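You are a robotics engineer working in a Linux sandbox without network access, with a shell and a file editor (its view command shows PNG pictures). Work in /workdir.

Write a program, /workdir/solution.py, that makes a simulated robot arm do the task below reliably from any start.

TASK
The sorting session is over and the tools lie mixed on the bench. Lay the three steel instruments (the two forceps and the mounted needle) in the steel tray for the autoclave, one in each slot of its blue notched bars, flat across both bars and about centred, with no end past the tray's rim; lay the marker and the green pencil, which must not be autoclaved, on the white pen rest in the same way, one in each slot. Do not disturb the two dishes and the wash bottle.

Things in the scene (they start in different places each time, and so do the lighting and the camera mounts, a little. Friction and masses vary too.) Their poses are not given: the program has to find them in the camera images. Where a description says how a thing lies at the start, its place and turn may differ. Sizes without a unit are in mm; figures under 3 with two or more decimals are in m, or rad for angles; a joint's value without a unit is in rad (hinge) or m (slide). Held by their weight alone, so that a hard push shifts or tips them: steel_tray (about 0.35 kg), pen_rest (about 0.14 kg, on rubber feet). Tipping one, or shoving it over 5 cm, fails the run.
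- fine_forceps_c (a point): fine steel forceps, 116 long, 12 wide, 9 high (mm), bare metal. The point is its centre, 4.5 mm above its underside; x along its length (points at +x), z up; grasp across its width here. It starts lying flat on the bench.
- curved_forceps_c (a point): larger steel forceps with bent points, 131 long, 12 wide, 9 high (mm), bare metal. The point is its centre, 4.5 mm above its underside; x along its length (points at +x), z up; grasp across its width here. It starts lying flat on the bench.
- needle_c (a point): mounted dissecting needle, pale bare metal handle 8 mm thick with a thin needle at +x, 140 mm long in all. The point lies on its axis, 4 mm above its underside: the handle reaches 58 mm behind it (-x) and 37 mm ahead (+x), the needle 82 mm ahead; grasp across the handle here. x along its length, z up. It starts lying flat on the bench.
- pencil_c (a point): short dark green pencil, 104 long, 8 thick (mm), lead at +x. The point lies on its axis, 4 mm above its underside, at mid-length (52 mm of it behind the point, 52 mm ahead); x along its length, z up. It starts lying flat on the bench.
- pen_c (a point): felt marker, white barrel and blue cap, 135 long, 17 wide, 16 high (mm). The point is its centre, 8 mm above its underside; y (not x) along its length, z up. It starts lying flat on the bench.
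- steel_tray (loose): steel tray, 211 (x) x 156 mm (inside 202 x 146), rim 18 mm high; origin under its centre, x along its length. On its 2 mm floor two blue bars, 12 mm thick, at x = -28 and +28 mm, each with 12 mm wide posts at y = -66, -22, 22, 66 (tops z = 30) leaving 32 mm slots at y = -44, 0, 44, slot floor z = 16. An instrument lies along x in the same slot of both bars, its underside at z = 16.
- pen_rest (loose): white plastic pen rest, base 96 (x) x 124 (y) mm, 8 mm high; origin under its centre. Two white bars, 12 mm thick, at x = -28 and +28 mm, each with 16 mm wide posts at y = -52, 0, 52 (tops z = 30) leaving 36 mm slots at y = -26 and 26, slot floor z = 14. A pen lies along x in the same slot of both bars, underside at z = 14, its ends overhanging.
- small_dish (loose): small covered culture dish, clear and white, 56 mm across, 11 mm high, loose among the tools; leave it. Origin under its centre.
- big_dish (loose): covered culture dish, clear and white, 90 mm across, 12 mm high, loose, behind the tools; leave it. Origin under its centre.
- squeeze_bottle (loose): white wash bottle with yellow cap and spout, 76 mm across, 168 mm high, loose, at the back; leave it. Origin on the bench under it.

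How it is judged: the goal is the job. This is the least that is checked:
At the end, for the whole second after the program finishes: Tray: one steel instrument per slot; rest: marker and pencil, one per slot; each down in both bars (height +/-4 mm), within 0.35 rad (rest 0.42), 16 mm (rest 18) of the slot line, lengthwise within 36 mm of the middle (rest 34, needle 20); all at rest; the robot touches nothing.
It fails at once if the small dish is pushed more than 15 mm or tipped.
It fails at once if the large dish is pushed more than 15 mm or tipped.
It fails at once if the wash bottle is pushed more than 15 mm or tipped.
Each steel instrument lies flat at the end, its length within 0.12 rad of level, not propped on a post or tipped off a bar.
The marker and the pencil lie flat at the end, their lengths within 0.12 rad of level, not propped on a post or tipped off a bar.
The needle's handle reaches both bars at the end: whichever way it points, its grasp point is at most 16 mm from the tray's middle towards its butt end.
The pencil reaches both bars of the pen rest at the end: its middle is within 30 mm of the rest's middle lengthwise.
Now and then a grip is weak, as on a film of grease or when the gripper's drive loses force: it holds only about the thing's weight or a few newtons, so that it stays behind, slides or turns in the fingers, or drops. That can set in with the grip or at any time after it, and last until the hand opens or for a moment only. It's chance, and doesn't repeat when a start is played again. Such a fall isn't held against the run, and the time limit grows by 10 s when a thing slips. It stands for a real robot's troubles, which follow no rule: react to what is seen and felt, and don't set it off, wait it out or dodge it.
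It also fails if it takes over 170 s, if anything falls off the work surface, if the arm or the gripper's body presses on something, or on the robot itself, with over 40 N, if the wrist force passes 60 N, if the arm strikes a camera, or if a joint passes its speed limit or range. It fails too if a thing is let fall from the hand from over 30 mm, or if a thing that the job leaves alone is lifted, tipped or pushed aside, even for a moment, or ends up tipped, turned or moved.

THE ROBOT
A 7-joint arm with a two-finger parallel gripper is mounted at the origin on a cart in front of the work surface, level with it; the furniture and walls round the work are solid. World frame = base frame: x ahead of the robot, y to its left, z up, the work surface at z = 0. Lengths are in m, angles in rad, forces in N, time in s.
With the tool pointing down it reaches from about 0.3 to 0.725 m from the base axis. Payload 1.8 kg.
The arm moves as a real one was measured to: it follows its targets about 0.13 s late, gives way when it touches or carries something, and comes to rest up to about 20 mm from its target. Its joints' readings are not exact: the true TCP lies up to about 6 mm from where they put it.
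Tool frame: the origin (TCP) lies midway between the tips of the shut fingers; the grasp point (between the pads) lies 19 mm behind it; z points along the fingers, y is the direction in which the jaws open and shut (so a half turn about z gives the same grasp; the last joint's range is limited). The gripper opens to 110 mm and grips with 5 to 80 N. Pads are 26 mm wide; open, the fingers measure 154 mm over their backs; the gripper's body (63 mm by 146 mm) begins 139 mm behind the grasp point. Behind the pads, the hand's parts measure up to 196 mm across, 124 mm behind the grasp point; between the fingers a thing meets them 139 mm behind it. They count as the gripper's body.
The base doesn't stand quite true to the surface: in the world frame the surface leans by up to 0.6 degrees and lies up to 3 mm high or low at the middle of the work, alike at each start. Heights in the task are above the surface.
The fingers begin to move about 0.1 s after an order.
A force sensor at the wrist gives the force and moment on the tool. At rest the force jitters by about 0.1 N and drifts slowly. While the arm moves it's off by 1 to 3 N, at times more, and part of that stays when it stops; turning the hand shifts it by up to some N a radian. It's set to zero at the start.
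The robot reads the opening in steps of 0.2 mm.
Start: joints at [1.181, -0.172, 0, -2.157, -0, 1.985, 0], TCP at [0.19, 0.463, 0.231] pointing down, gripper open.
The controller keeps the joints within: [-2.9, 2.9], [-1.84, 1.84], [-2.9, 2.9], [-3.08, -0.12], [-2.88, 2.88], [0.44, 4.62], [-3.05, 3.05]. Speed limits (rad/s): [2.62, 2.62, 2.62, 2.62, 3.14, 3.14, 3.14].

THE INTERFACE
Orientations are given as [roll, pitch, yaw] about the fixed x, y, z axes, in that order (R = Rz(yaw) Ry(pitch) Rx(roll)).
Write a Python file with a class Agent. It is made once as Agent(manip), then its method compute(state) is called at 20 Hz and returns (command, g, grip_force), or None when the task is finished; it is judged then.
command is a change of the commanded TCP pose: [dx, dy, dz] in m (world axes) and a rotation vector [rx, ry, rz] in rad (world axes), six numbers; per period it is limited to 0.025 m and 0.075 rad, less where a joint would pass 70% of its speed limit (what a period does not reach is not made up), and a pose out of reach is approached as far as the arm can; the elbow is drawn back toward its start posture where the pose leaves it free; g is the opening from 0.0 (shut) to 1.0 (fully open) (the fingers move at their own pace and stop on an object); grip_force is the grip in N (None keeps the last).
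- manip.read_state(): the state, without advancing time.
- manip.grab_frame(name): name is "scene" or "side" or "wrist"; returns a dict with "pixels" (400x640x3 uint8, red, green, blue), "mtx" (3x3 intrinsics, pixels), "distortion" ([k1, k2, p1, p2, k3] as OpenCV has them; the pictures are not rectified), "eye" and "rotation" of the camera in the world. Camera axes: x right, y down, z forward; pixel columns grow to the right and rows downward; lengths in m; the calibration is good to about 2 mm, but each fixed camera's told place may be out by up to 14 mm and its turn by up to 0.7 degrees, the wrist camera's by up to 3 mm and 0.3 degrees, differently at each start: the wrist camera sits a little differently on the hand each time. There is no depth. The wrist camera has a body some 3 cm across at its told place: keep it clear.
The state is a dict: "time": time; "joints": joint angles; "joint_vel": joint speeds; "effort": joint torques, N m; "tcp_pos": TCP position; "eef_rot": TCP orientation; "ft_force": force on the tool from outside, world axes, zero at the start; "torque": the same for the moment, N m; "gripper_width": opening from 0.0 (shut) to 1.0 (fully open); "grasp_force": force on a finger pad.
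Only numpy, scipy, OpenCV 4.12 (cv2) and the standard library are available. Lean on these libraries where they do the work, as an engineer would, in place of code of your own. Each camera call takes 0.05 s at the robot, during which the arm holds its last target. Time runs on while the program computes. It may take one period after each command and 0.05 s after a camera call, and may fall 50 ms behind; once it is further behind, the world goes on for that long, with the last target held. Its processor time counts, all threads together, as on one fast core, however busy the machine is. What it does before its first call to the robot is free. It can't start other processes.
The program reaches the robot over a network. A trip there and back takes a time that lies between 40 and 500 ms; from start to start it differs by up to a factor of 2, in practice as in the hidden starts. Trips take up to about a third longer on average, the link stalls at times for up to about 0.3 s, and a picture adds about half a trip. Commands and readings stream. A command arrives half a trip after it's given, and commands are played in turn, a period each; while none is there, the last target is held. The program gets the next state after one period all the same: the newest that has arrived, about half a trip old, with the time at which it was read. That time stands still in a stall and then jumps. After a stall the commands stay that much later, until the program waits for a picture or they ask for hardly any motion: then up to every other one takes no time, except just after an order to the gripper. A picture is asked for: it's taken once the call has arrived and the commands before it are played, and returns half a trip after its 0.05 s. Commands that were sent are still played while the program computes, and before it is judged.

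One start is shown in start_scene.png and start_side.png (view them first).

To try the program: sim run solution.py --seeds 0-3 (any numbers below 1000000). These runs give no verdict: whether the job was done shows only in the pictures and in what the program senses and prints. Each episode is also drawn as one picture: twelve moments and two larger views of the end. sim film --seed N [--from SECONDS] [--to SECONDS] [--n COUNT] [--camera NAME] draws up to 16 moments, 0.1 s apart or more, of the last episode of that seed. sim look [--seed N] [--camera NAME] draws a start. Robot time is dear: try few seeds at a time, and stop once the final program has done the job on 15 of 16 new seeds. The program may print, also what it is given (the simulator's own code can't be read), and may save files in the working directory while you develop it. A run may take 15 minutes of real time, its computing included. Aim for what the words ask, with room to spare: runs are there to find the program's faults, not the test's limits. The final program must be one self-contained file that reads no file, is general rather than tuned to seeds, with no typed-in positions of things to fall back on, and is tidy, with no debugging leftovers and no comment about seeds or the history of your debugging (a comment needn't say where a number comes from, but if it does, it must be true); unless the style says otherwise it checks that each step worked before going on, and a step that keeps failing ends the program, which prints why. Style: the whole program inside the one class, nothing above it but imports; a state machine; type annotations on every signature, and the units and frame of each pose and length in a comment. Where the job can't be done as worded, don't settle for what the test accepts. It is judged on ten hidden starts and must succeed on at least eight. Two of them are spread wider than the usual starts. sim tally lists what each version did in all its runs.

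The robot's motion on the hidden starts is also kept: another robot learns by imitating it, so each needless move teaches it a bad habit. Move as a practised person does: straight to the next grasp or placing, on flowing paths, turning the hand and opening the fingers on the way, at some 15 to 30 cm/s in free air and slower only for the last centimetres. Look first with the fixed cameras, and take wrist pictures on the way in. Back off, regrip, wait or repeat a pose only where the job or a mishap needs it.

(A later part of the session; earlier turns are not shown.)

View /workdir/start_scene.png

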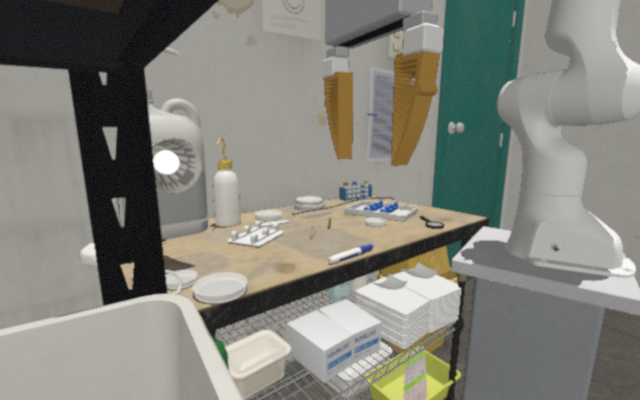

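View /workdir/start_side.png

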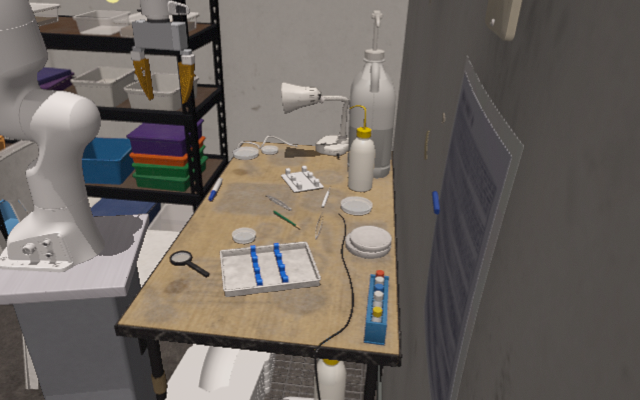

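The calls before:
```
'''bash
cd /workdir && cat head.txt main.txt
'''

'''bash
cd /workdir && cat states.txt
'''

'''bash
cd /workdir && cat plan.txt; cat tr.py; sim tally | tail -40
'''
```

```text
import itertools
from collections import deque
from types import SimpleNamespace
from typing import Any, Generator, Optional, Sequence

import cv2
import numpy as np
from scipy.spatial.transform import Rotation


class Agent:
    """Lays the steel instruments in the tray, and the marker and the pencil on the pen rest.

    A state machine runs SURVEY, then CHOOSE, APPROACH, GRASP, CARRY and PLACE for each tool,
    CHECK when a holder is full, SEARCH when a tool is not where it should be, and FINISH. A
    state is a generator that yields once per control period and returns the next state's name.

    Lengths are in m and angles in rad unless a comment says mm. "World" is the robot's base
    frame. A thing's pose is (x, y, yaw) in the world. A hand pose is the TCP's (x, y, z) in the
    world, the hand's tilt about the world's x and y axes, and its yaw.
    """

    PERIOD = 0.05           # s
    STEEL = ("first forceps", "second forceps", "needle")
    HOME = {**dict.fromkeys(STEEL, "tray"), "pencil": "rest", "marker": "rest"}
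    SLOTS = {"tray": (-0.044, 0.0, 0.044), "rest": (-0.026, 0.026)}  # m, y in the holder's frame
    SLOT_HALF = {"tray": 0.016, "rest": 0.018}   # m, half a slot's width
    SLOT_FLOOR = {"tray": 0.016, "rest": 0.014}  # m above the bench
    FLOOR = {"tray": 0.002, "rest": 0.008}       # m above the bench
    POST_TOP = 0.030        # m above the bench
    CAP_HEIGHT = 0.177      # m above the bench, of the wash bottle's yellow cap
    # Safety fence of the cell (m, world x, y): a desk lamp overhangs the corner beyond both.
    FENCE = (0.52, 0.495)

    STROKE = 0.110          # m, the gripper's full opening
    PAD_HALF = 0.013        # m, half a pad's width along the tool frame's x
    PAD_GIVE = 0.009        # m by which the opening may read less than what is gripped
    PEEK = 0.065            # m, an opening that shows the whole tool between the fingers
    GRIP = 30.0             # N
    REACH = 0.725           # m from the base axis
    CARRY_Z = 0.072         # m, TCP above the bench in transit
    SEARCH_Z = 0.13         # m, TCP above the bench when looking for a tool
    SPEED = 0.28            # m/s in free air
    CREEP = 0.03            # m/s just before touching
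    TURN_SPEED = 1.25       # rad/s
    TOUCH = 3.0             # N of upward force that mean contact
    MAX_TRIES = 6           # per tool
    TIME_LIMIT = 160.0      # s, after which no new tool is begun

    # The arm's links: offset (m), rise (m) and twist (quarter turns), as modified DH parameters.
    LINKS = ((0, 0.333, 0), (0, 0, -1), (0, 0.316, 1), (0.0825, 0, 1), (-0.0825, 0.384, -1),
             (0, 0, 1), (0.088, 0, 1))
    JOINT_FRICTION = np.array([3, 1, 3, 2, 15, 10, 15]) / 1000      # rad a joint stops short
    JOINT_LAG = np.array([-30, 0, -40, 10, -70, 25, -30]) / 1000    # s beyond the arm's mean lag

    PALE, BLUE, GREEN = (255, 0, 0), (255, 255, 0), (255, 0, 255)  # paints, as the maps see them
    FINGER_TINT = -0.7      # log(blue / red) under which a pixel is the fingers' orange
    FAIR_FIT = 0.55         # least correlation of a model with a picture, where it is expected
    GOOD_FIT = 0.6          # and where it could be anywhere
    ROD_FIT = 0.76          # more for spotting a plain steel rod, which many pale edges resemble
    TRACE_FIT = 0.48        # least score of a tool's outline in a holder

    def __init__(self, manip: Any) -> None:
        cv2.setNumThreads(1)
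        self.manip = manip
        self.things = self._catalogue()
        self.tools = [self.things[name] for name in self.HOME]
        self.holders = [self.things[name] for name in self.SLOTS]
        self.outline = None          # corners of the bench top, m, world
        self.bottle = None           # the wash bottle's x, y, m, world
        self.touches = []            # TCP positions where the fingers met the bench, m, world
        self.side_shift = None       # correction of the side camera's told place, m, world
        self.mount = np.zeros(3)     # correction of the wrist camera's told place, m, tool frame
        self.eye_in_hand = None      # the wrist camera's place, m, tool frame
        self.rot_in_hand = None      # rotation from the wrist camera's axes to the tool frame

        self.tool = None             # the tool being worked on
        self.grasp = None            # how it is to be taken
        self.holding = False
        self.hint = None             # where a lost tool was last known to be, m, world x, y
        self.berth = 0.012           # room kept round the hand, m

        self.time = 0.0              # s, of the newest reading
        self.hand = None             # measured hand pose
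        self.width = self.STROKE     # measured opening, m
        self.force = np.zeros(3)     # N, world
        self.squeeze = 0.0           # N on a pad
        self.joints = None           # rad
        self.aim = None              # hand pose wanted now
        self.sent = None             # hand pose commanded
        self.wanted = None           # the aim, less the sag
        self.ideal = None            # hand pose of a lagging arm without friction
        self.pace = np.zeros(6)      # its change per half period
        self.history = deque(maxlen=24)  # its hand poses in the last periods
        self.waits = []              # periods that each wrist picture took
        self.trip = 4                # periods that the network takes there and back
        self.backlog = 0.0           # periods by which stalls may have made the commands late
        self.heading = np.zeros(7)   # each joint's latest direction, -1 to 1
        self.sag = np.zeros(6)       # measured minus commanded hand pose, once settled
        self.in_air = True           # whether nothing but the arm's own errors holds it back
        self.plan = np.zeros((0, 6))  # changes of the aim for the coming periods
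        self.opening = self.STROKE   # commanded opening, m
        self.chores = iter(())       # picture work spread over the periods

        self.states = {"SURVEY": self._survey, "CHOOSE": self._choose, "APPROACH": self._approach,
                       "GRASP": self._grasp, "CARRY": self._carry, "PLACE": self._place,
                       "CHECK": self._check, "SEARCH": self._search, "FINISH": self._finish}
        self.state = "SURVEY"
        self.activity = self.states[self.state]()

    def compute(self, state: dict) -> Optional[tuple[np.ndarray, float, float]]:
        """Advance the state machine by one control period."""
        self._sense(state)
        next(self.chores, None)
        while True:
            try:
                next(self.activity)
                return self._command(), self.opening / self.STROKE, self.GRIP
            except StopIteration as end:
                self.state = end.value
                if self.state == "DONE":
                    return None
                self.activity = self.states[self.state]()
```

```text
    # ------------------------------------------------------------------ states

    def _survey(self) -> Generator[None, None, str]:
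        """Calibrate the wrist camera on the fingertips and read the bench from the side camera."""
        self.aim, self.wanted, self.ideal, self.sent = (self.hand.copy() for _ in range(4))
        self.history.extend([self.ideal] * self.history.maxlen)
        view = self._view(self.manip.grab_frame("wrist"), close=True)
        turn = self._orientation(self.hand)
        self.mount = self._mount_error(view, self.hand[:3], turn)
        self.eye_in_hand = turn.inv().apply(view.eye - self.hand[:3]) + self.mount
        self.rot_in_hand = turn.inv().as_matrix() @ view.rot
        for _ in range(3):
            self._read_bench(self._side_look())
            if all(holder.pose is not None for holder in self.holders):
                return "CHOOSE"
            yield
        return self._give_up("the tray or the pen rest can't be seen")

    def _choose(self) -> Generator[None, None, str]:
        """Pick the tool that begins the shortest round through all that are left."""
        yield from self.chores
        left = [tool for tool in self.tools if tool.slot is None]
        if not left:
            print("All five tools lie in their slots.")
            return "FINISH"
        seen = [tool for tool in left if tool.pose is not None]
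        if not seen:
            self.tool = left[0]
            return "SEARCH"
        self.tool = min(itertools.permutations(seen), key=self._round_length)[0]
        return "APPROACH"

    def _approach(self) -> Generator[None, None, str]:
        """Go above the tool, shaping the hand on the way, and measure it with the wrist camera."""
        tool = self.tool
        tool.tries += 1
        if tool.tries > self.MAX_TRIES:
            return self._give_up(f"the {tool.name} could not be put away in {self.MAX_TRIES} tries")
        if self.time > self.TIME_LIMIT:
            return self._give_up("the time is up")
        for _ in range(2):
            self.grasp = self._plan_grasp(tool)
            self._travel(self._raised(self.grasp.pose, self.CARRY_Z))
            yield from self._follow(self.grasp.opening if tool.base > 0 else self.PEEK)
            if tool.base > 0:  # in a holder, where SEARCH has just measured it
                break
            view = self._look()
            if self._measure(view, tool) and self._in_sight(view, tool) > 0.6:
                break
            tool.exact = False
        else:
            return self._lost("is not where it was seen", tool.pose)
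        self.grasp = self._plan_grasp(tool)
        return "GRASP"

    def _grasp(self) -> Generator[None, None, str]:
        """Lower the fingertips to the surface on both sides of the tool and close them."""
        tool, grasp = self.tool, self.grasp
        self.opening = grasp.opening
        top = self.POST_TOP if tool.base > 0 else tool.height  # m above the bench
        high = yield from self._lower(grasp.pose, top + 0.01, (0.006, grasp.slack))
        if high is None:
            return self._blocked("APPROACH")
        self.aim[2] -= np.hypot(*grasp.pose[3:5]) * (grasp.opening - tool.width) / 2
        yield from self._move_fingers(0.0)
        if not max(0.0012, tool.width - self.PAD_GIVE) < self.width < tool.width + 0.004:
            print(f"{self.time:.1f} s: the fingers did not close on the {tool.name}; trying again.")
            yield from self._move_fingers(max(grasp.opening, self.width + 0.006))
            tool.exact = False
            return "APPROACH" if tool.base == 0 else self._lost("may have moved", tool.pose)
        if grasp.floor == tool.base == 0 and abs(high) < (0.006 if self.touches else 0.012):
            self.touches.append(self.hand[:3] - [0, 0, self.PAD_HALF * abs(grasp.pitch)])
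        if tool.origin is None:
            tool.origin = tool.pose
            if "forceps" in tool.name:  # should they fall, they may land on their side
                tool.on_side = self._rolled(tool.parts)
                tool.variants = [tool.parts, tool.on_side]
        grasp.ahead = self._to_local(self.hand[[0, 1, 5]], tool.pose[:2])[0]
        grasp.turn = np.pi * round((tool.pose[2] - self.hand[5]) / np.pi)
        self.holding = True
        return "CARRY"

    def _carry(self) -> Generator[None, None, str]:
        """Take the tool to a free slot, feeling all the way that it is still held."""
        tool, grasp = self.tool, self.grasp
        holder = self.things[self.HOME[tool.name]]
        # A tool that could only be taken far from its middle goes back to the bench first.
        grasp.slot = self._free_slot(holder) if abs(grasp.ahead) < 0.015 else None
        self._travel(self._raised(self._plan_release(holder), self.CARRY_Z))
        look = grasp.slot is not None and not holder.visited
        yield from self._follow(0.0, 2 if look else 6)
        if self._dropped():
            return self._slipped()
        if look:
            holder.visited = any(self._measure(self._look(), holder) for _ in range(2))
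            if not holder.visited:
                tool.tries += 1
                if tool.tries > self.MAX_TRIES:
                    return self._give_up(f"the {holder.name} is not where it was seen")
                self._find_large(self._side_look(), holder)
                return "CARRY"
        return "PLACE"

    def _place(self) -> Generator[None, None, str]:
        """Lower the tool until the bars are felt to bear it, and let go."""
        tool, grasp = self.tool, self.grasp
        holder = self.things[self.HOME[tool.name]]
        high = yield from self._lower(self._plan_release(holder), 0.024, (0.005, 0.005))
        if self._dropped():
            return self._slipped()
        if high is None or high > (0.022 if grasp.retried else 0.008):
            grasp.retried, holder.visited = True, False
            return self._blocked("CARRY")
        tool.pose, self.holding = self._held_pose(), False
        yield from self._move_fingers(tool.width + 0.014)
        if grasp.slot is None:
            tool.base, tool.exact = 0.0, False
            return "APPROACH"
        if high > 0.008:
            return self._lost("was set down above its slot's floor", tool.pose)
        tool.slot, tool.base = grasp.slot, self.SLOT_FLOOR[holder.name]
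        return "CHECK"

    def _check(self) -> Generator[None, None, str]:
        """On leaving a full holder, see that each of its tools shows in its slot."""
        holder = self.things[self.HOME[self.tool.name]]
        if self._free_slot(holder) is not None:
            return "CHOOSE"
        yield from self._rise()
        view = self._look()
        self._measure(view, holder)
        for tool in self.tools:
            if self.HOME[tool.name] == holder.name and self._slot_is_bare(view, tool):
                self.tool = tool
                return self._lost("does not show in its slot", tool.pose)
        return "CHOOSE"

    def _search(self) -> Generator[None, None, str]:
        """Look for the tool where it was lost, then with the side camera, then along the bench."""
        tool, spot, self.hint = self.tool, self.hint, None
        tool.searches += 1
        if tool.searches > self.MAX_TRIES:
            return self._give_up(f"the {tool.name} keeps getting lost")
        if spot is not None:
            yield from self._search_at(spot)
            if tool.base > 0 and np.linalg.norm(tool.pose[:2] - spot) > 0.05:
                # Its height in a holder is unsure, so it must be seen from straight above.
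                spot, tool.pose, tool.base, tool.exact = tool.pose[:2], None, 0.0, False
                yield from self._search_at(spot)
        if tool.pose is None and not tool.side_tried:
            tool.side_tried = True
            self._find_tools(self._side_look(), [tool])
        ends = sorted((holder.pose[:2] for holder in self.holders), key=self._distance)  # m, world
        for share in (0.25, 0.75, 1.0, 0.0):
            if tool.pose is None and self.time < self.TIME_LIMIT:
                yield from self._search_at(ends[0] + share * (ends[1] - ends[0]))
        if tool.pose is None:
            return self._give_up(f"the {tool.name} can't be found")
        tool.slot = self._slot_of(tool)
        if tool.slot is None:
            return "APPROACH"
        print(f"{self.time:.1f} s: the {tool.name} lies well in a slot.")
        return "CHECK"

    def _finish(self) -> Generator[None, None, str]:
        """Come to rest clear of everything."""
        yield from self._rise()
        return "DONE"

    # ------------------------------------------------------------------ mishaps

    def _give_up(self, reason: str) -> str:
        """Say why the job ends early; returns the next state."""
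        print(f"Stopping: {reason}.")
        return "FINISH"

    def _blocked(self, retry: str) -> str:
        """Allow more room after something has stopped the hand; returns the next state."""
        print(f"{self.time:.1f} s: something is in the way of the {self.tool.name}.")
        self.berth += 0.01
        self.tool.tries += 1
        return retry if self.tool.tries <= self.MAX_TRIES else self._give_up("the way is blocked")

    def _slipped(self) -> str:
        """Brake because the tool has left the fingers; returns the next state."""
        tool = self.tool
        self.holding, self.opening = False, self.grasp.opening
        self.plan = self.plan[:6] * np.linspace(1, 0, 6)[:len(self.plan), None]
        if tool.base == 0 and np.linalg.norm((self.hand - self.grasp.pose)[:3]) < 0.03:
            print(f"{self.time:.1f} s: the {tool.name} stayed behind; taking it again.")
            tool.exact = False
            return "APPROACH"
        return self._lost("slipped out", self._held_pose())

    def _lost(self, how: str, last: np.ndarray) -> str:
        """Forget where the tool is, given its last world pose; returns the next state."""
        tool = self.tool
        print(f"{self.time:.1f} s: the {tool.name} {how}; looking for it.")
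        self.hint, tool.last_yaw = last[:2], last[2]
        tool.pose, tool.exact, tool.slot, tool.base = None, False, None, 0.0
        return "SEARCH"

    def _search_at(self, spot: np.ndarray) -> Generator[None, None, None]:
        """Look for the tool round a spot (m, world x, y), on the bench and in the holders."""
        tool, yaw = self.tool, self._goal()[5]
        xy = self._to_world(np.r_[spot, yaw], [-0.04, 0])  # m, world: the spot clears the fingers
        xy *= np.clip(np.linalg.norm(xy), 0.33, self.REACH - 0.04) / np.linalg.norm(xy)
        pose = self._raised(np.r_[xy, 0, 0, 0, yaw], self.SEARCH_Z)
        while self._room(pose[None])[0] < self.berth and np.linalg.norm(pose[:2]) > 0.4:
            pose[:2] *= 0.98
        self._travel(pose)
        yield from self._follow(self.PEEK + 0.015, 0)
        view = self._look()
        near = [holder for holder in self.holders
                if self._in_sight(view, holder) > 0.4 and self._measure(view, holder)]
        streaks = self._streaks(view, self._gaze(view), (0.25, 0.25), 5)
        self._identify(view, [tool], streaks)
        for holder in near:
            holder.visited = False
            if tool.pose is None or self._lies_on(holder, tool.pose) or self._over(holder, spot, 0):
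                self._trace(view, tool, holder)
```

```text
    # ------------------------------------------------------------------ planning

    def _bench_z(self, point: np.ndarray) -> float:
        """The bench's height (m, world) under a world point, from the touches made so far."""
        if not self.touches:
            return 0.0
        touches = np.array(self.touches)
        nearness = 1 / (((touches[:, :2] - point[:2]) ** 2).sum(axis=1) + 0.03 ** 2)
        return float(np.average(touches[:, 2], weights=nearness))

    def _raised(self, pose: np.ndarray, height: float) -> np.ndarray:
        """The hand pose with its TCP at height (m) above the bench."""
        return np.r_[pose[:2], self._bench_z(pose) + height, pose[3:]]

    def _held_pose(self) -> np.ndarray:
        """World pose of the tool in the hand."""
        xy = self._to_world(self.hand[[0, 1, 5]], [self.grasp.ahead, 0])  # m, world
        return np.r_[xy, self.hand[5] + self.grasp.turn]

    def _distance(self, point: np.ndarray) -> float:
        """Level distance (m) from the hand to a world point."""
        return float(np.linalg.norm(point[:2] - self.aim[:2]))

    def _round_length(self, order: Sequence[SimpleNamespace]) -> float:
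        """Distance (m) that the hand covers to put the tools away in this order."""
        stops = [self.aim[:2]]  # m, world
        for tool in order:
            stops += [tool.pose[:2], self.things[self.HOME[tool.name]].pose[:2]]
        return float(np.linalg.norm(np.diff(stops, axis=0), axis=1).sum())

    def _free_slot(self, holder: SimpleNamespace) -> Optional[int]:
        """The holder's farthest free slot, so that no tool is carried over one already laid."""
        used = {tool.slot for tool in self.tools if self.HOME[tool.name] == holder.name}
        slots = self.SLOTS[holder.name]
        side = self._to_local(holder.pose, self.aim[:2])[1]  # m, holder's frame
        free = [(abs(y - side), k) for k, y in enumerate(slots) if k not in used]
        return max(free)[1] if free else None

    def _slot_of(self, tool: SimpleNamespace) -> Optional[int]:
        """The slot of its own holder in which a tool lies alone and about centred, if any."""
        holder = self.things[self.HOME[tool.name]]
        used = {other.slot for other in self.tools if self.HOME[other.name] == holder.name}
        marks = self._to_world(tool.pose, [(-0.034, 0), (0, 0), (0.034, 0)])
        marks = self._to_local(holder.pose, marks)  # m, holder's frame
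        leeway = self.SLOT_HALF[holder.name] - tool.width / 2 + 0.002  # m
        for k, y in enumerate(self.SLOTS[holder.name]):
            if k not in used and abs(marks[1, 0]) < 0.012 \
                    and np.abs(marks[:, 1] - y).max() < leeway:
                return k
        return None

    def _edges(self, tool: SimpleNamespace) -> np.ndarray:
        """Points (m; world x, y, height above the bench) on the top edges of all other things."""
        points = []
        for thing in self.things.values():
            if thing is tool or thing.pose is None or not self._over(thing, tool.pose, 0.08):
                continue
            for part, _ in thing.parts:
                hull = cv2.convexHull(part[:, :2].astype(np.float32))[:, 0]
                ring = np.vstack([hull, hull[:1]])
                run = np.r_[0, np.cumsum(np.linalg.norm(np.diff(ring, axis=0), axis=1))]
                at = np.arange(0, run[-1], 0.003)
                points.append(self._to_world(thing.pose, np.column_stack([
                    np.interp(at, run, ring[:, 0]), np.interp(at, run, ring[:, 1]),
                    np.full(len(at), thing.base + part[:, 2].max())])))
        return np.vstack(points) if points else np.zeros((0, 3))

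    def _plan_grasp(self, tool: SimpleNamespace) -> SimpleNamespace:
        """Choose the spot along the tool and the opening that leave the fingers most room."""
        under = [holder for holder in self.holders if self._over(holder, tool.pose, 0.0)]
        floor = self.FLOOR[under[0].name] if under else 0.0  # m above the bench
        edges = self._to_local(tool.pose, self._edges(tool)) - [0, 0, floor]  # m, tool's frame
        edges = edges[edges[:, 2] > 0.001]
        options = []
        plays = np.array([(11, 11), (8, 8), (6, 6), (4, 9), (9, 4)]) / 1000  # m, right and left
        for along, (right, left) in itertools.product(np.linspace(-0.032, 0.032, 17), plays):
            play = np.where(edges[:, 1] > 0, left, right)
            back = tool.width / 2 + play + 0.002 + 0.6 * edges[:, 2]  # m; the fingers are wedges
            room = np.maximum(np.abs(edges[:, 0] - along) - self.PAD_HALF,
                              np.abs(edges[:, 1]) - back).min(initial=0.006)  # m
            off_centre = 0.15 * abs(along) + 0.004 * (abs(along) > 0.01)
            merit = room + min(room, 0) + 0.7 * min(right, left) - off_centre
            options.append((merit, along, right, left))
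        _, along, right, left = max(options)
        xy = self._to_world(tool.pose, [along, (left - right) / 2])  # m, world
        home = self.things[self.HOME[tool.name]]
        pose = self._pose_for(np.r_[xy, tool.pose[2]], floor, home.pose[2],
                              np.linspace(-0.15, 0.15, 7))
        return SimpleNamespace(
            pose=pose,      # hand pose
            pitch=pose[4] * np.cos(pose[5]) - pose[3] * np.sin(pose[5]),  # rad, tool frame
            opening=tool.width + right + left,         # m
            slack=min(0.004, 0.5 * min(right, left)),  # m that the hand may be off to the side
            floor=floor,    # m above the bench
            ahead=0.0,      # the tool's middle along the tool frame's x once gripped, m
            turn=0.0,       # the tool's yaw less the hand's, rad
            slot=None,      # where it is to go; None for the bench
            retried=False)

    def _plan_release(self, holder: SimpleNamespace) -> np.ndarray:
        """Hand pose that lays the held tool in its slot, with the fingers between the bars."""
        grasp = self.grasp
        spot, height = self.tool.origin, 0.0  # world pose; m above the bench
        if grasp.slot is not None:
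            xy = self._to_world(holder.pose, [0, self.SLOTS[holder.name][grasp.slot]])  # m, world
            spot, height = np.r_[xy, holder.pose[2]], self.SLOT_FLOOR[holder.name]
        pose = self._pose_for(spot, height, holder.pose[2], [grasp.pitch])
        pose[:2] = self._to_world(pose[[0, 1, 5]], [-np.clip(grasp.ahead, -0.002, 0.002), 0])
        return pose

    def _pose_for(self, spot: np.ndarray, height: float, after: float,
                  pitches: Sequence[float]) -> np.ndarray:
        """Hand pose with the jaws across the world pose spot, at height (m) above the bench.

        It takes the least turning on the way to the yaw after (rad, world). Only to gain room
        does it lean: sideways, or along the tool by one of the pitches (rad, tool frame).
        """
        bearing = np.arctan2(spot[1], spot[0])
        yaws = bearing + self._wrap(spot[2] - bearing, np.pi) + np.pi * np.array([-1, 0, 1])
        yaws = yaws[np.abs(yaws - bearing) < 2.8]  # the last joint's range
        yaw, roll, pitch = (grid.ravel() for grid in
                            np.meshgrid(yaws, np.linspace(-0.5, 0.5, 21), pitches))
        z = self._bench_z(spot) + height + self.PAD_HALF * np.abs(pitch)  # m, world
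        poses = np.column_stack([np.tile(spot[:2], (len(z), 1)), z,
                                 roll * np.cos(yaw) - pitch * np.sin(yaw),
                                 roll * np.sin(yaw) + pitch * np.cos(yaw), yaw])
        room = self._room(poses)  # m
        costs = (np.abs(yaw - self._goal()[5]) + 0.9 * np.abs(yaw - after)
                 + 14 * np.abs(roll) + 12 * np.abs(pitch)
                 + 300 * np.maximum(0, self.berth - room) + 600 * np.maximum(0, -room))
        if height == 0:  # on the bench, a hand rolled far reaches a thin tool with its tips only
            costs += np.interp(np.abs(roll), (0.1, 0.2, 0.5), (0, 4.5, 78))
        return poses[costs.argmin()]

    def _room(self, poses: np.ndarray, laden: bool = False) -> np.ndarray:
        """For each hand pose, the level distance (m) from the hand to the fence and the bottle."""
        body = [(x, y, z) for x in (-0.032, 0, 0.032) for y in (-0.073, -0.036, 0, 0.036, 0.073)
                for z in (-0.158, -0.22)] + [self.eye_in_hand + [0.015, 0, 0]]  # m, tool frame
        low = [(0, -0.065, -0.075), (0, 0.065, -0.075)]  # the fingers' backs, m, tool frame
        if laden:
            low += [(share * self.tool.half[0], 0, 0) for share in (-1, -0.5, 0.5, 1)]
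        turns = self._orientation(poses).as_matrix()
        # Each of those points for each pose: m, world x, y.
        xy = np.einsum("pij,mj->pmi", turns[:, :2], np.array(body + low)) + poses[:, None, :2]
        room = (self.FENCE - xy[:, :len(body)]).max(axis=2).min(axis=1)
        if self.bottle is not None:
            radius = 0.045  # m, round the bottle's body and spout
            room = np.minimum(room, np.linalg.norm(xy - self.bottle, axis=2).min(axis=1) - radius)
        return room

    # ------------------------------------------------------------------ motion

    @staticmethod
    def _orientation(pose: np.ndarray) -> Rotation:
        """Rotation from the tool frame to the world, for one hand pose or an array of them."""
        turn = pose[..., 3:]
        return (Rotation.from_rotvec(turn * [1, 1, 0]) * Rotation.from_rotvec(turn * [0, 0, 1])
                * Rotation.from_rotvec([np.pi, 0, 0]))

    def _sense(self, state: dict) -> None:
        """Take in a reading, and learn from it how far the arm stays from its targets."""
        fresh = state["time"] > self.time
        turn = Rotation.from_euler("xyz", state["eef_rot"])
        tilt, _ = Rotation.align_vectors(turn.apply([0, 0, 1]), [0, 0, -1])
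        ahead = (tilt.inv() * turn).apply([1, 0, 0])
        about = 0.0 if self.sent is None else self.sent[5]
        yaw = about + self._wrap(np.arctan2(ahead[1], ahead[0]) - about)
        self.hand = np.r_[state["tcp_pos"], tilt.as_rotvec()[:2], yaw]
        self.time, self.width = state["time"], state["gripper_width"] * self.STROKE
        self.force, self.joints = np.array(state["ft_force"]), np.array(state["joints"])
        self.squeeze = state["grasp_force"]
        self.in_air |= self.hand[2] > self._bench_z(self.hand) + 0.045
        self.backlog = max(0.0, self.backlog - 0.05) if fresh else min(8.0, self.backlog + 1)
        if fresh and self.in_air and self.history:
            # The delay is not known exactly: count only what no nearby command explains.
            late = round(self.backlog)
            due = np.array(self.history)[-self.trip - 3 - late:][:4 + late]
            target = self.hand - self.sag
            unexplained = target - np.clip(target, due.min(axis=0), due.max(axis=0))
            limit = np.array([0.02, 0.02, 0.012, 0.04, 0.04, 0.05])  # m and rad
            # In fast travel lag looks like sag, and the sag found at the last stop goes stale.
            calm = 1 / (1 + (np.linalg.norm(due[-1, :2] - due[0, :2]) / 0.006) ** 2)
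            step = 0.1 * calm * unexplained - 0.04 * (1 - calm) * self.sag
            self.sag = np.clip(self.sag + np.clip(step, -limit / 15, limit / 15), -limit, limit)

    def _jacobian(self) -> np.ndarray:
        """The hand's speed and spin (world axes) per unit of each joint's speed."""
        place, axes, columns = np.zeros(3), np.eye(3), []  # a link's origin (m) and axes, world
        for (offset, rise, twist), angle in zip(self.LINKS, self.joints):
            place = place + offset * axes[:, 0]
            axes = axes @ Rotation.from_euler("XZ", [twist * np.pi / 2, angle]).as_matrix()
            place = place + rise * axes[:, 2]
            columns.append(np.r_[np.cross(axes[:, 2], self.hand[:3] - place), axes[:, 2]])
        return np.transpose(columns)

    def _expect(self) -> None:
        """Advance by one period the hand pose that an arm with no friction would have."""
        for _ in range(2):
            self.pace += 0.35 * (0.2 * (self.wanted - self.ideal) - self.pace)
            self.ideal = self.ideal + self.pace
        self.history.append(self.ideal)

    def _command(self) -> np.ndarray:
        """The next period's change of the commanded pose: m and a rotation vector, world axes."""
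        if len(self.plan):
            self.aim, self.plan = self.aim + self.plan[0], self.plan[1:]
        jacobian = self._jacobian()
        moves = np.linalg.pinv(jacobian) @ (self.aim - self.sag - self.wanted)  # rad, per joint
        self.wanted = self.aim - self.sag
        self._expect()
        # Lead each joint by its friction and by its own share of the lag, to keep paths true.
        self.heading = np.clip(self.heading + moves / 0.02, -1, 1)
        lead = self.JOINT_FRICTION * self.heading + self.JOINT_LAG * moves / self.PERIOD
        step = self.wanted + jacobian @ lead - self.sent
        step[:3] /= max(1.0, np.linalg.norm(step[:3]) / 0.022)
        step[3:] /= max(1.0, np.linalg.norm(step[3:]) / 0.072)
        before, self.sent = self.sent, self.sent + step
        turn = self._orientation(self.sent) * self._orientation(before).inv()
        return np.r_[step[:3], turn.as_rotvec()]

    def _goal(self) -> np.ndarray:
        """The hand pose at which the planned motion ends."""
        return self.aim + self.plan.sum(axis=0)

    def _progress(self, seconds: float) -> np.ndarray:
        """Share of a stroke done after each period: seconds at full speed, eased at both ends."""
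        ramp = np.hanning(int(np.clip(6 + 12 * seconds, 7, 11)))[1:-1]
        speed = np.convolve(np.ones(max(1, int(np.ceil(seconds / self.PERIOD)))), ramp)
        return np.cumsum(speed)[:, None] / speed.sum()

    def _blend(self, path: np.ndarray, start: int) -> None:
        """Add a path of hand pose offsets to the plan, beginning start periods from now."""
        end = start + len(path)
        self.plan = np.pad(self.plan, ((0, max(0, end - len(self.plan))), (0, 0)))
        self.plan[start:end] += np.diff(path, axis=0, prepend=0)

    def _travel(self, pose: np.ndarray) -> None:
        """Plan a flowing move to a hand pose: up and out first, and bowed round obstacles."""
        origin, start = self._goal(), 0  # hand pose; periods
        clear = self._bench_z(origin) + self.POST_TOP  # m, world
        if origin[2] < clear < pose[2]:
            lift = pose[2] - origin[2]  # m
            rise = self._progress(lift / self.SPEED) * [0, 0, lift, 0, 0, 0]
            self._blend(rise, 0)
            start = int(np.argmax(origin[2] + rise[:, 2] > clear))
            origin = origin + rise[-1]
        change = pose - origin  # of the hand pose
        swing = np.arctan2(pose[1], pose[0]) - np.arctan2(origin[1], origin[0])  # rad, of the base
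        share = self._progress(max(np.linalg.norm(change[:3]) / self.SPEED,
                                   np.linalg.norm(change[3:]) / self.TURN_SPEED,
                                   abs(change[5] - swing) / (1.4 * self.TURN_SPEED)))
        inward = np.r_[-(origin + pose)[:2], np.zeros(4)]
        for bow in np.arange(0, 0.11, 0.02):  # m
            path = share * change + 4 * share * (1 - share) * bow * inward / np.linalg.norm(inward)
            room = self._room(origin + path, self.holding)
            if room.min() > min(0.025, room[0] - 0.004, room[-1] - 0.004):
                break
        self._blend(path, start)

    def _follow(self, opening: float, early: int = 2) -> Generator[None, None, None]:
        """Follow the plan until early periods before its end; set the opening (m) once clear."""
        while len(self.plan) > early and not self._dropped():
            if self.ideal[2] > self._bench_z(self.aim) + self.POST_TOP:
                self.opening = opening
            yield

    def _rise(self) -> Generator[None, None, None]:
        """Go straight up to the carrying height, if below it."""
        above = self._raised(self._goal(), self.CARRY_Z)  # hand pose
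        if self._goal()[2] < above[2] - 0.01:
            self._travel(above)
        yield from self._follow(self.opening, 0)

    def _lower(self, pose: np.ndarray, gate: float,
               slack: Sequence[float]) -> Generator[None, None, Optional[float]]:
        """Descend until contact, expected at the hand pose; returns how much higher (m) it came.

        The hand passes gate (m above the pose) only once it is within slack (m, tool frame's
        x and y) of its line. Returns None if it can't get there.
        """
        self._travel(np.r_[pose[:2], self._goal()[2], pose[3:]])
        brake = 0.5  # m/s^2
        speed, lined_up = 0.0, False  # m/s, downward
        patience = self.time + len(self.plan) * self.PERIOD + 1.5  # s
        loads = deque([self.force[2]], maxlen=14)  # N, felt in free air
        while self.aim[2] > pose[2] - 0.03 and not self._dropped():
            soon = self.hand + self.wanted - self.history[-self.trip - 1]  # hand pose to come
            miss = np.abs(self._to_local(pose[[0, 1, 5]], soon[:2])) / slack
            lined_up |= max(*miss, abs(soon[5] - pose[5]) / 0.05) < 1 + (self.time > patience)
            if not lined_up and self.time > patience + 1:
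                return None
            high = self.hand[2] - pose[2]  # m
            self.in_air = high > 0.004
            push = self.force[2] - np.median(loads)  # N
            felt = push > self.TOUCH * (1 if high < 0.012 else 2) \
                or (not self.holding and high < 0.003 and self.squeeze > 0.8)
            if felt and np.linalg.norm(self.hand[:2] - pose[:2]) < 0.025:
                break
            if high > 0.012:
                loads.append(self.force[2])
            left = max(0.0, self.aim[2] - pose[2] - (0.005 if lined_up else gate))  # m
            fastest = min(np.sqrt(2 * brake * left), left / (3 * self.PERIOD), 0.16)
            speed = min(max(fastest, self.CREEP * lined_up), speed + brake * self.PERIOD)
            self.aim[2] -= speed * self.PERIOD
            yield
        self.aim[2], self.in_air = self.hand[2] - 0.001, False
        return self.hand[2] - pose[2]

    def _move_fingers(self, opening: float) -> Generator[None, None, None]:
        """Order an opening (m) and wait until the fingers have let go, or have stopped shutting."""
        self.opening, first, deadline = opening, self.width, self.time + 1.5
        while self.time < deadline:
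            before, then = self.width, self.time
            yield
            if opening > first:
                if self.width > (first + opening) / 2:
                    break
            elif self.time > then and first - self.width > 0.002 and before - self.width < 0.0005:
                break

    def _dropped(self) -> bool:
        """Whether the fingers have shut on nothing while they should hold the tool."""
        return self.holding and self.width < (0.003 if self.squeeze < 0.1 else 0.001)

    def _look(self) -> SimpleNamespace:
        """Take a wrist picture; what else it shows is studied during the next periods."""
        asked = self.manip.read_state()["time"]
        view = self._view(self.manip.grab_frame("wrist"), close=True)
        state = self.manip.read_state()
        waited = round((state["time"] - asked) / self.PERIOD)
        for _ in range(waited):
            self._expect()
        self.waits.append(waited)
        self.trip, self.backlog = int(np.clip(np.median(self.waits) - 1, 1, 12)), 0.0
        self._sense(state)
        view.eye += view.rot @ self.rot_in_hand.T @ self.mount
        self._mask_hand(view)
        self.chores = self._study(view)
        return view

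    def _side_look(self) -> SimpleNamespace:
        """Take a picture with the side camera, corrected by what the wrist camera has seen."""
        view = self._view(self.manip.grab_frame("side"), close=False)
        if self.side_shift is not None:
            view.eye += self.side_shift + [0, 0, self._bench_z(self.aim)]
        return view

import rp,glob,pickle,numpy as np
g={}; exec(open('solution.py').read().replace("        if best > self.TRACE_FIT","        self.best=best\n        if best > self.TRACE_FIT"),g); rp.Agent=g['Agent']
T=[];N=[]
for fn in sorted(glob.glob('data/run_*')):
  k=fn[9:14]; d=pickle.load(open(fn,'rb'))
  for i,F in enumerate(d['frames']):
    if F['state']!='SEARCH' or F['n']!='wrist': continue
    for n in rp.Agent.HOME:
      a,v,F=rp.load(k,i); t=a.things[n]; h=a.things[a.HOME[n]]
      if a._in_sight(v,h)<.6: continue
      a._measure(v,h)
      if t is not a.tool: a.tool.last_yaw=0; a._trace(v,a.tool,h)
      p=t.pose; t.pose=None; t.last_yaw=0 if p is None else p[2]; a._trace(v,t,h)
      if t is a.tool: print('lost',k,i,n,round(a.best,2))
      else: (T if t.slot is not None else N).append((round(a.best,2),n[:3]))
print('present',sorted(T)); print('absent',sorted(N))
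version 1, probe.py: 3 runs, on seeds 0-2; peak wrist force 2 N, highest fall 0 mm, largest shift of a thing to be left alone 0 mm
version 2, probe2.py: 12 runs, on seeds 3-14; peak wrist force 0 N, highest fall 0 mm, largest shift of a thing to be left alone 0 mm
version 3, debug.py: 1 runs, on seeds 0; peak wrist force 29 N, highest fall 2 mm, largest shift of a thing to be left alone 0 mm
version 4, debug.py: 2 runs, on seeds 0-1; peak wrist force 13 N, highest fall 26 mm, largest shift of a thing to be left alone 1 mm
version 5, debug.py: 4 runs, on seeds 1-4; peak wrist force 14 N, highest fall 0 mm, largest shift of a thing to be left alone 7 mm
version 6, drop.py: 2 runs, on seeds 5-6; peak wrist force 18 N, highest fall 46 mm, largest shift of a thing to be left alone 0 mm
version 7, debug.py: 5 runs, on seeds 7-11; peak wrist force 16 N, highest fall 0 mm, largest shift of a thing to be left alone 0 mm
version 8, drop.py: 3 runs, on seeds 12-14; peak wrist force 61 N, highest fall 40 mm, largest shift of a thing to be left alone 0 mm
version 9, drop.py: 2 runs, on seeds 13-14; peak wrist force 13 N, highest fall 55 mm, largest shift of a thing to be left alone 0 mm
The program as it stands hasn't run.
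```

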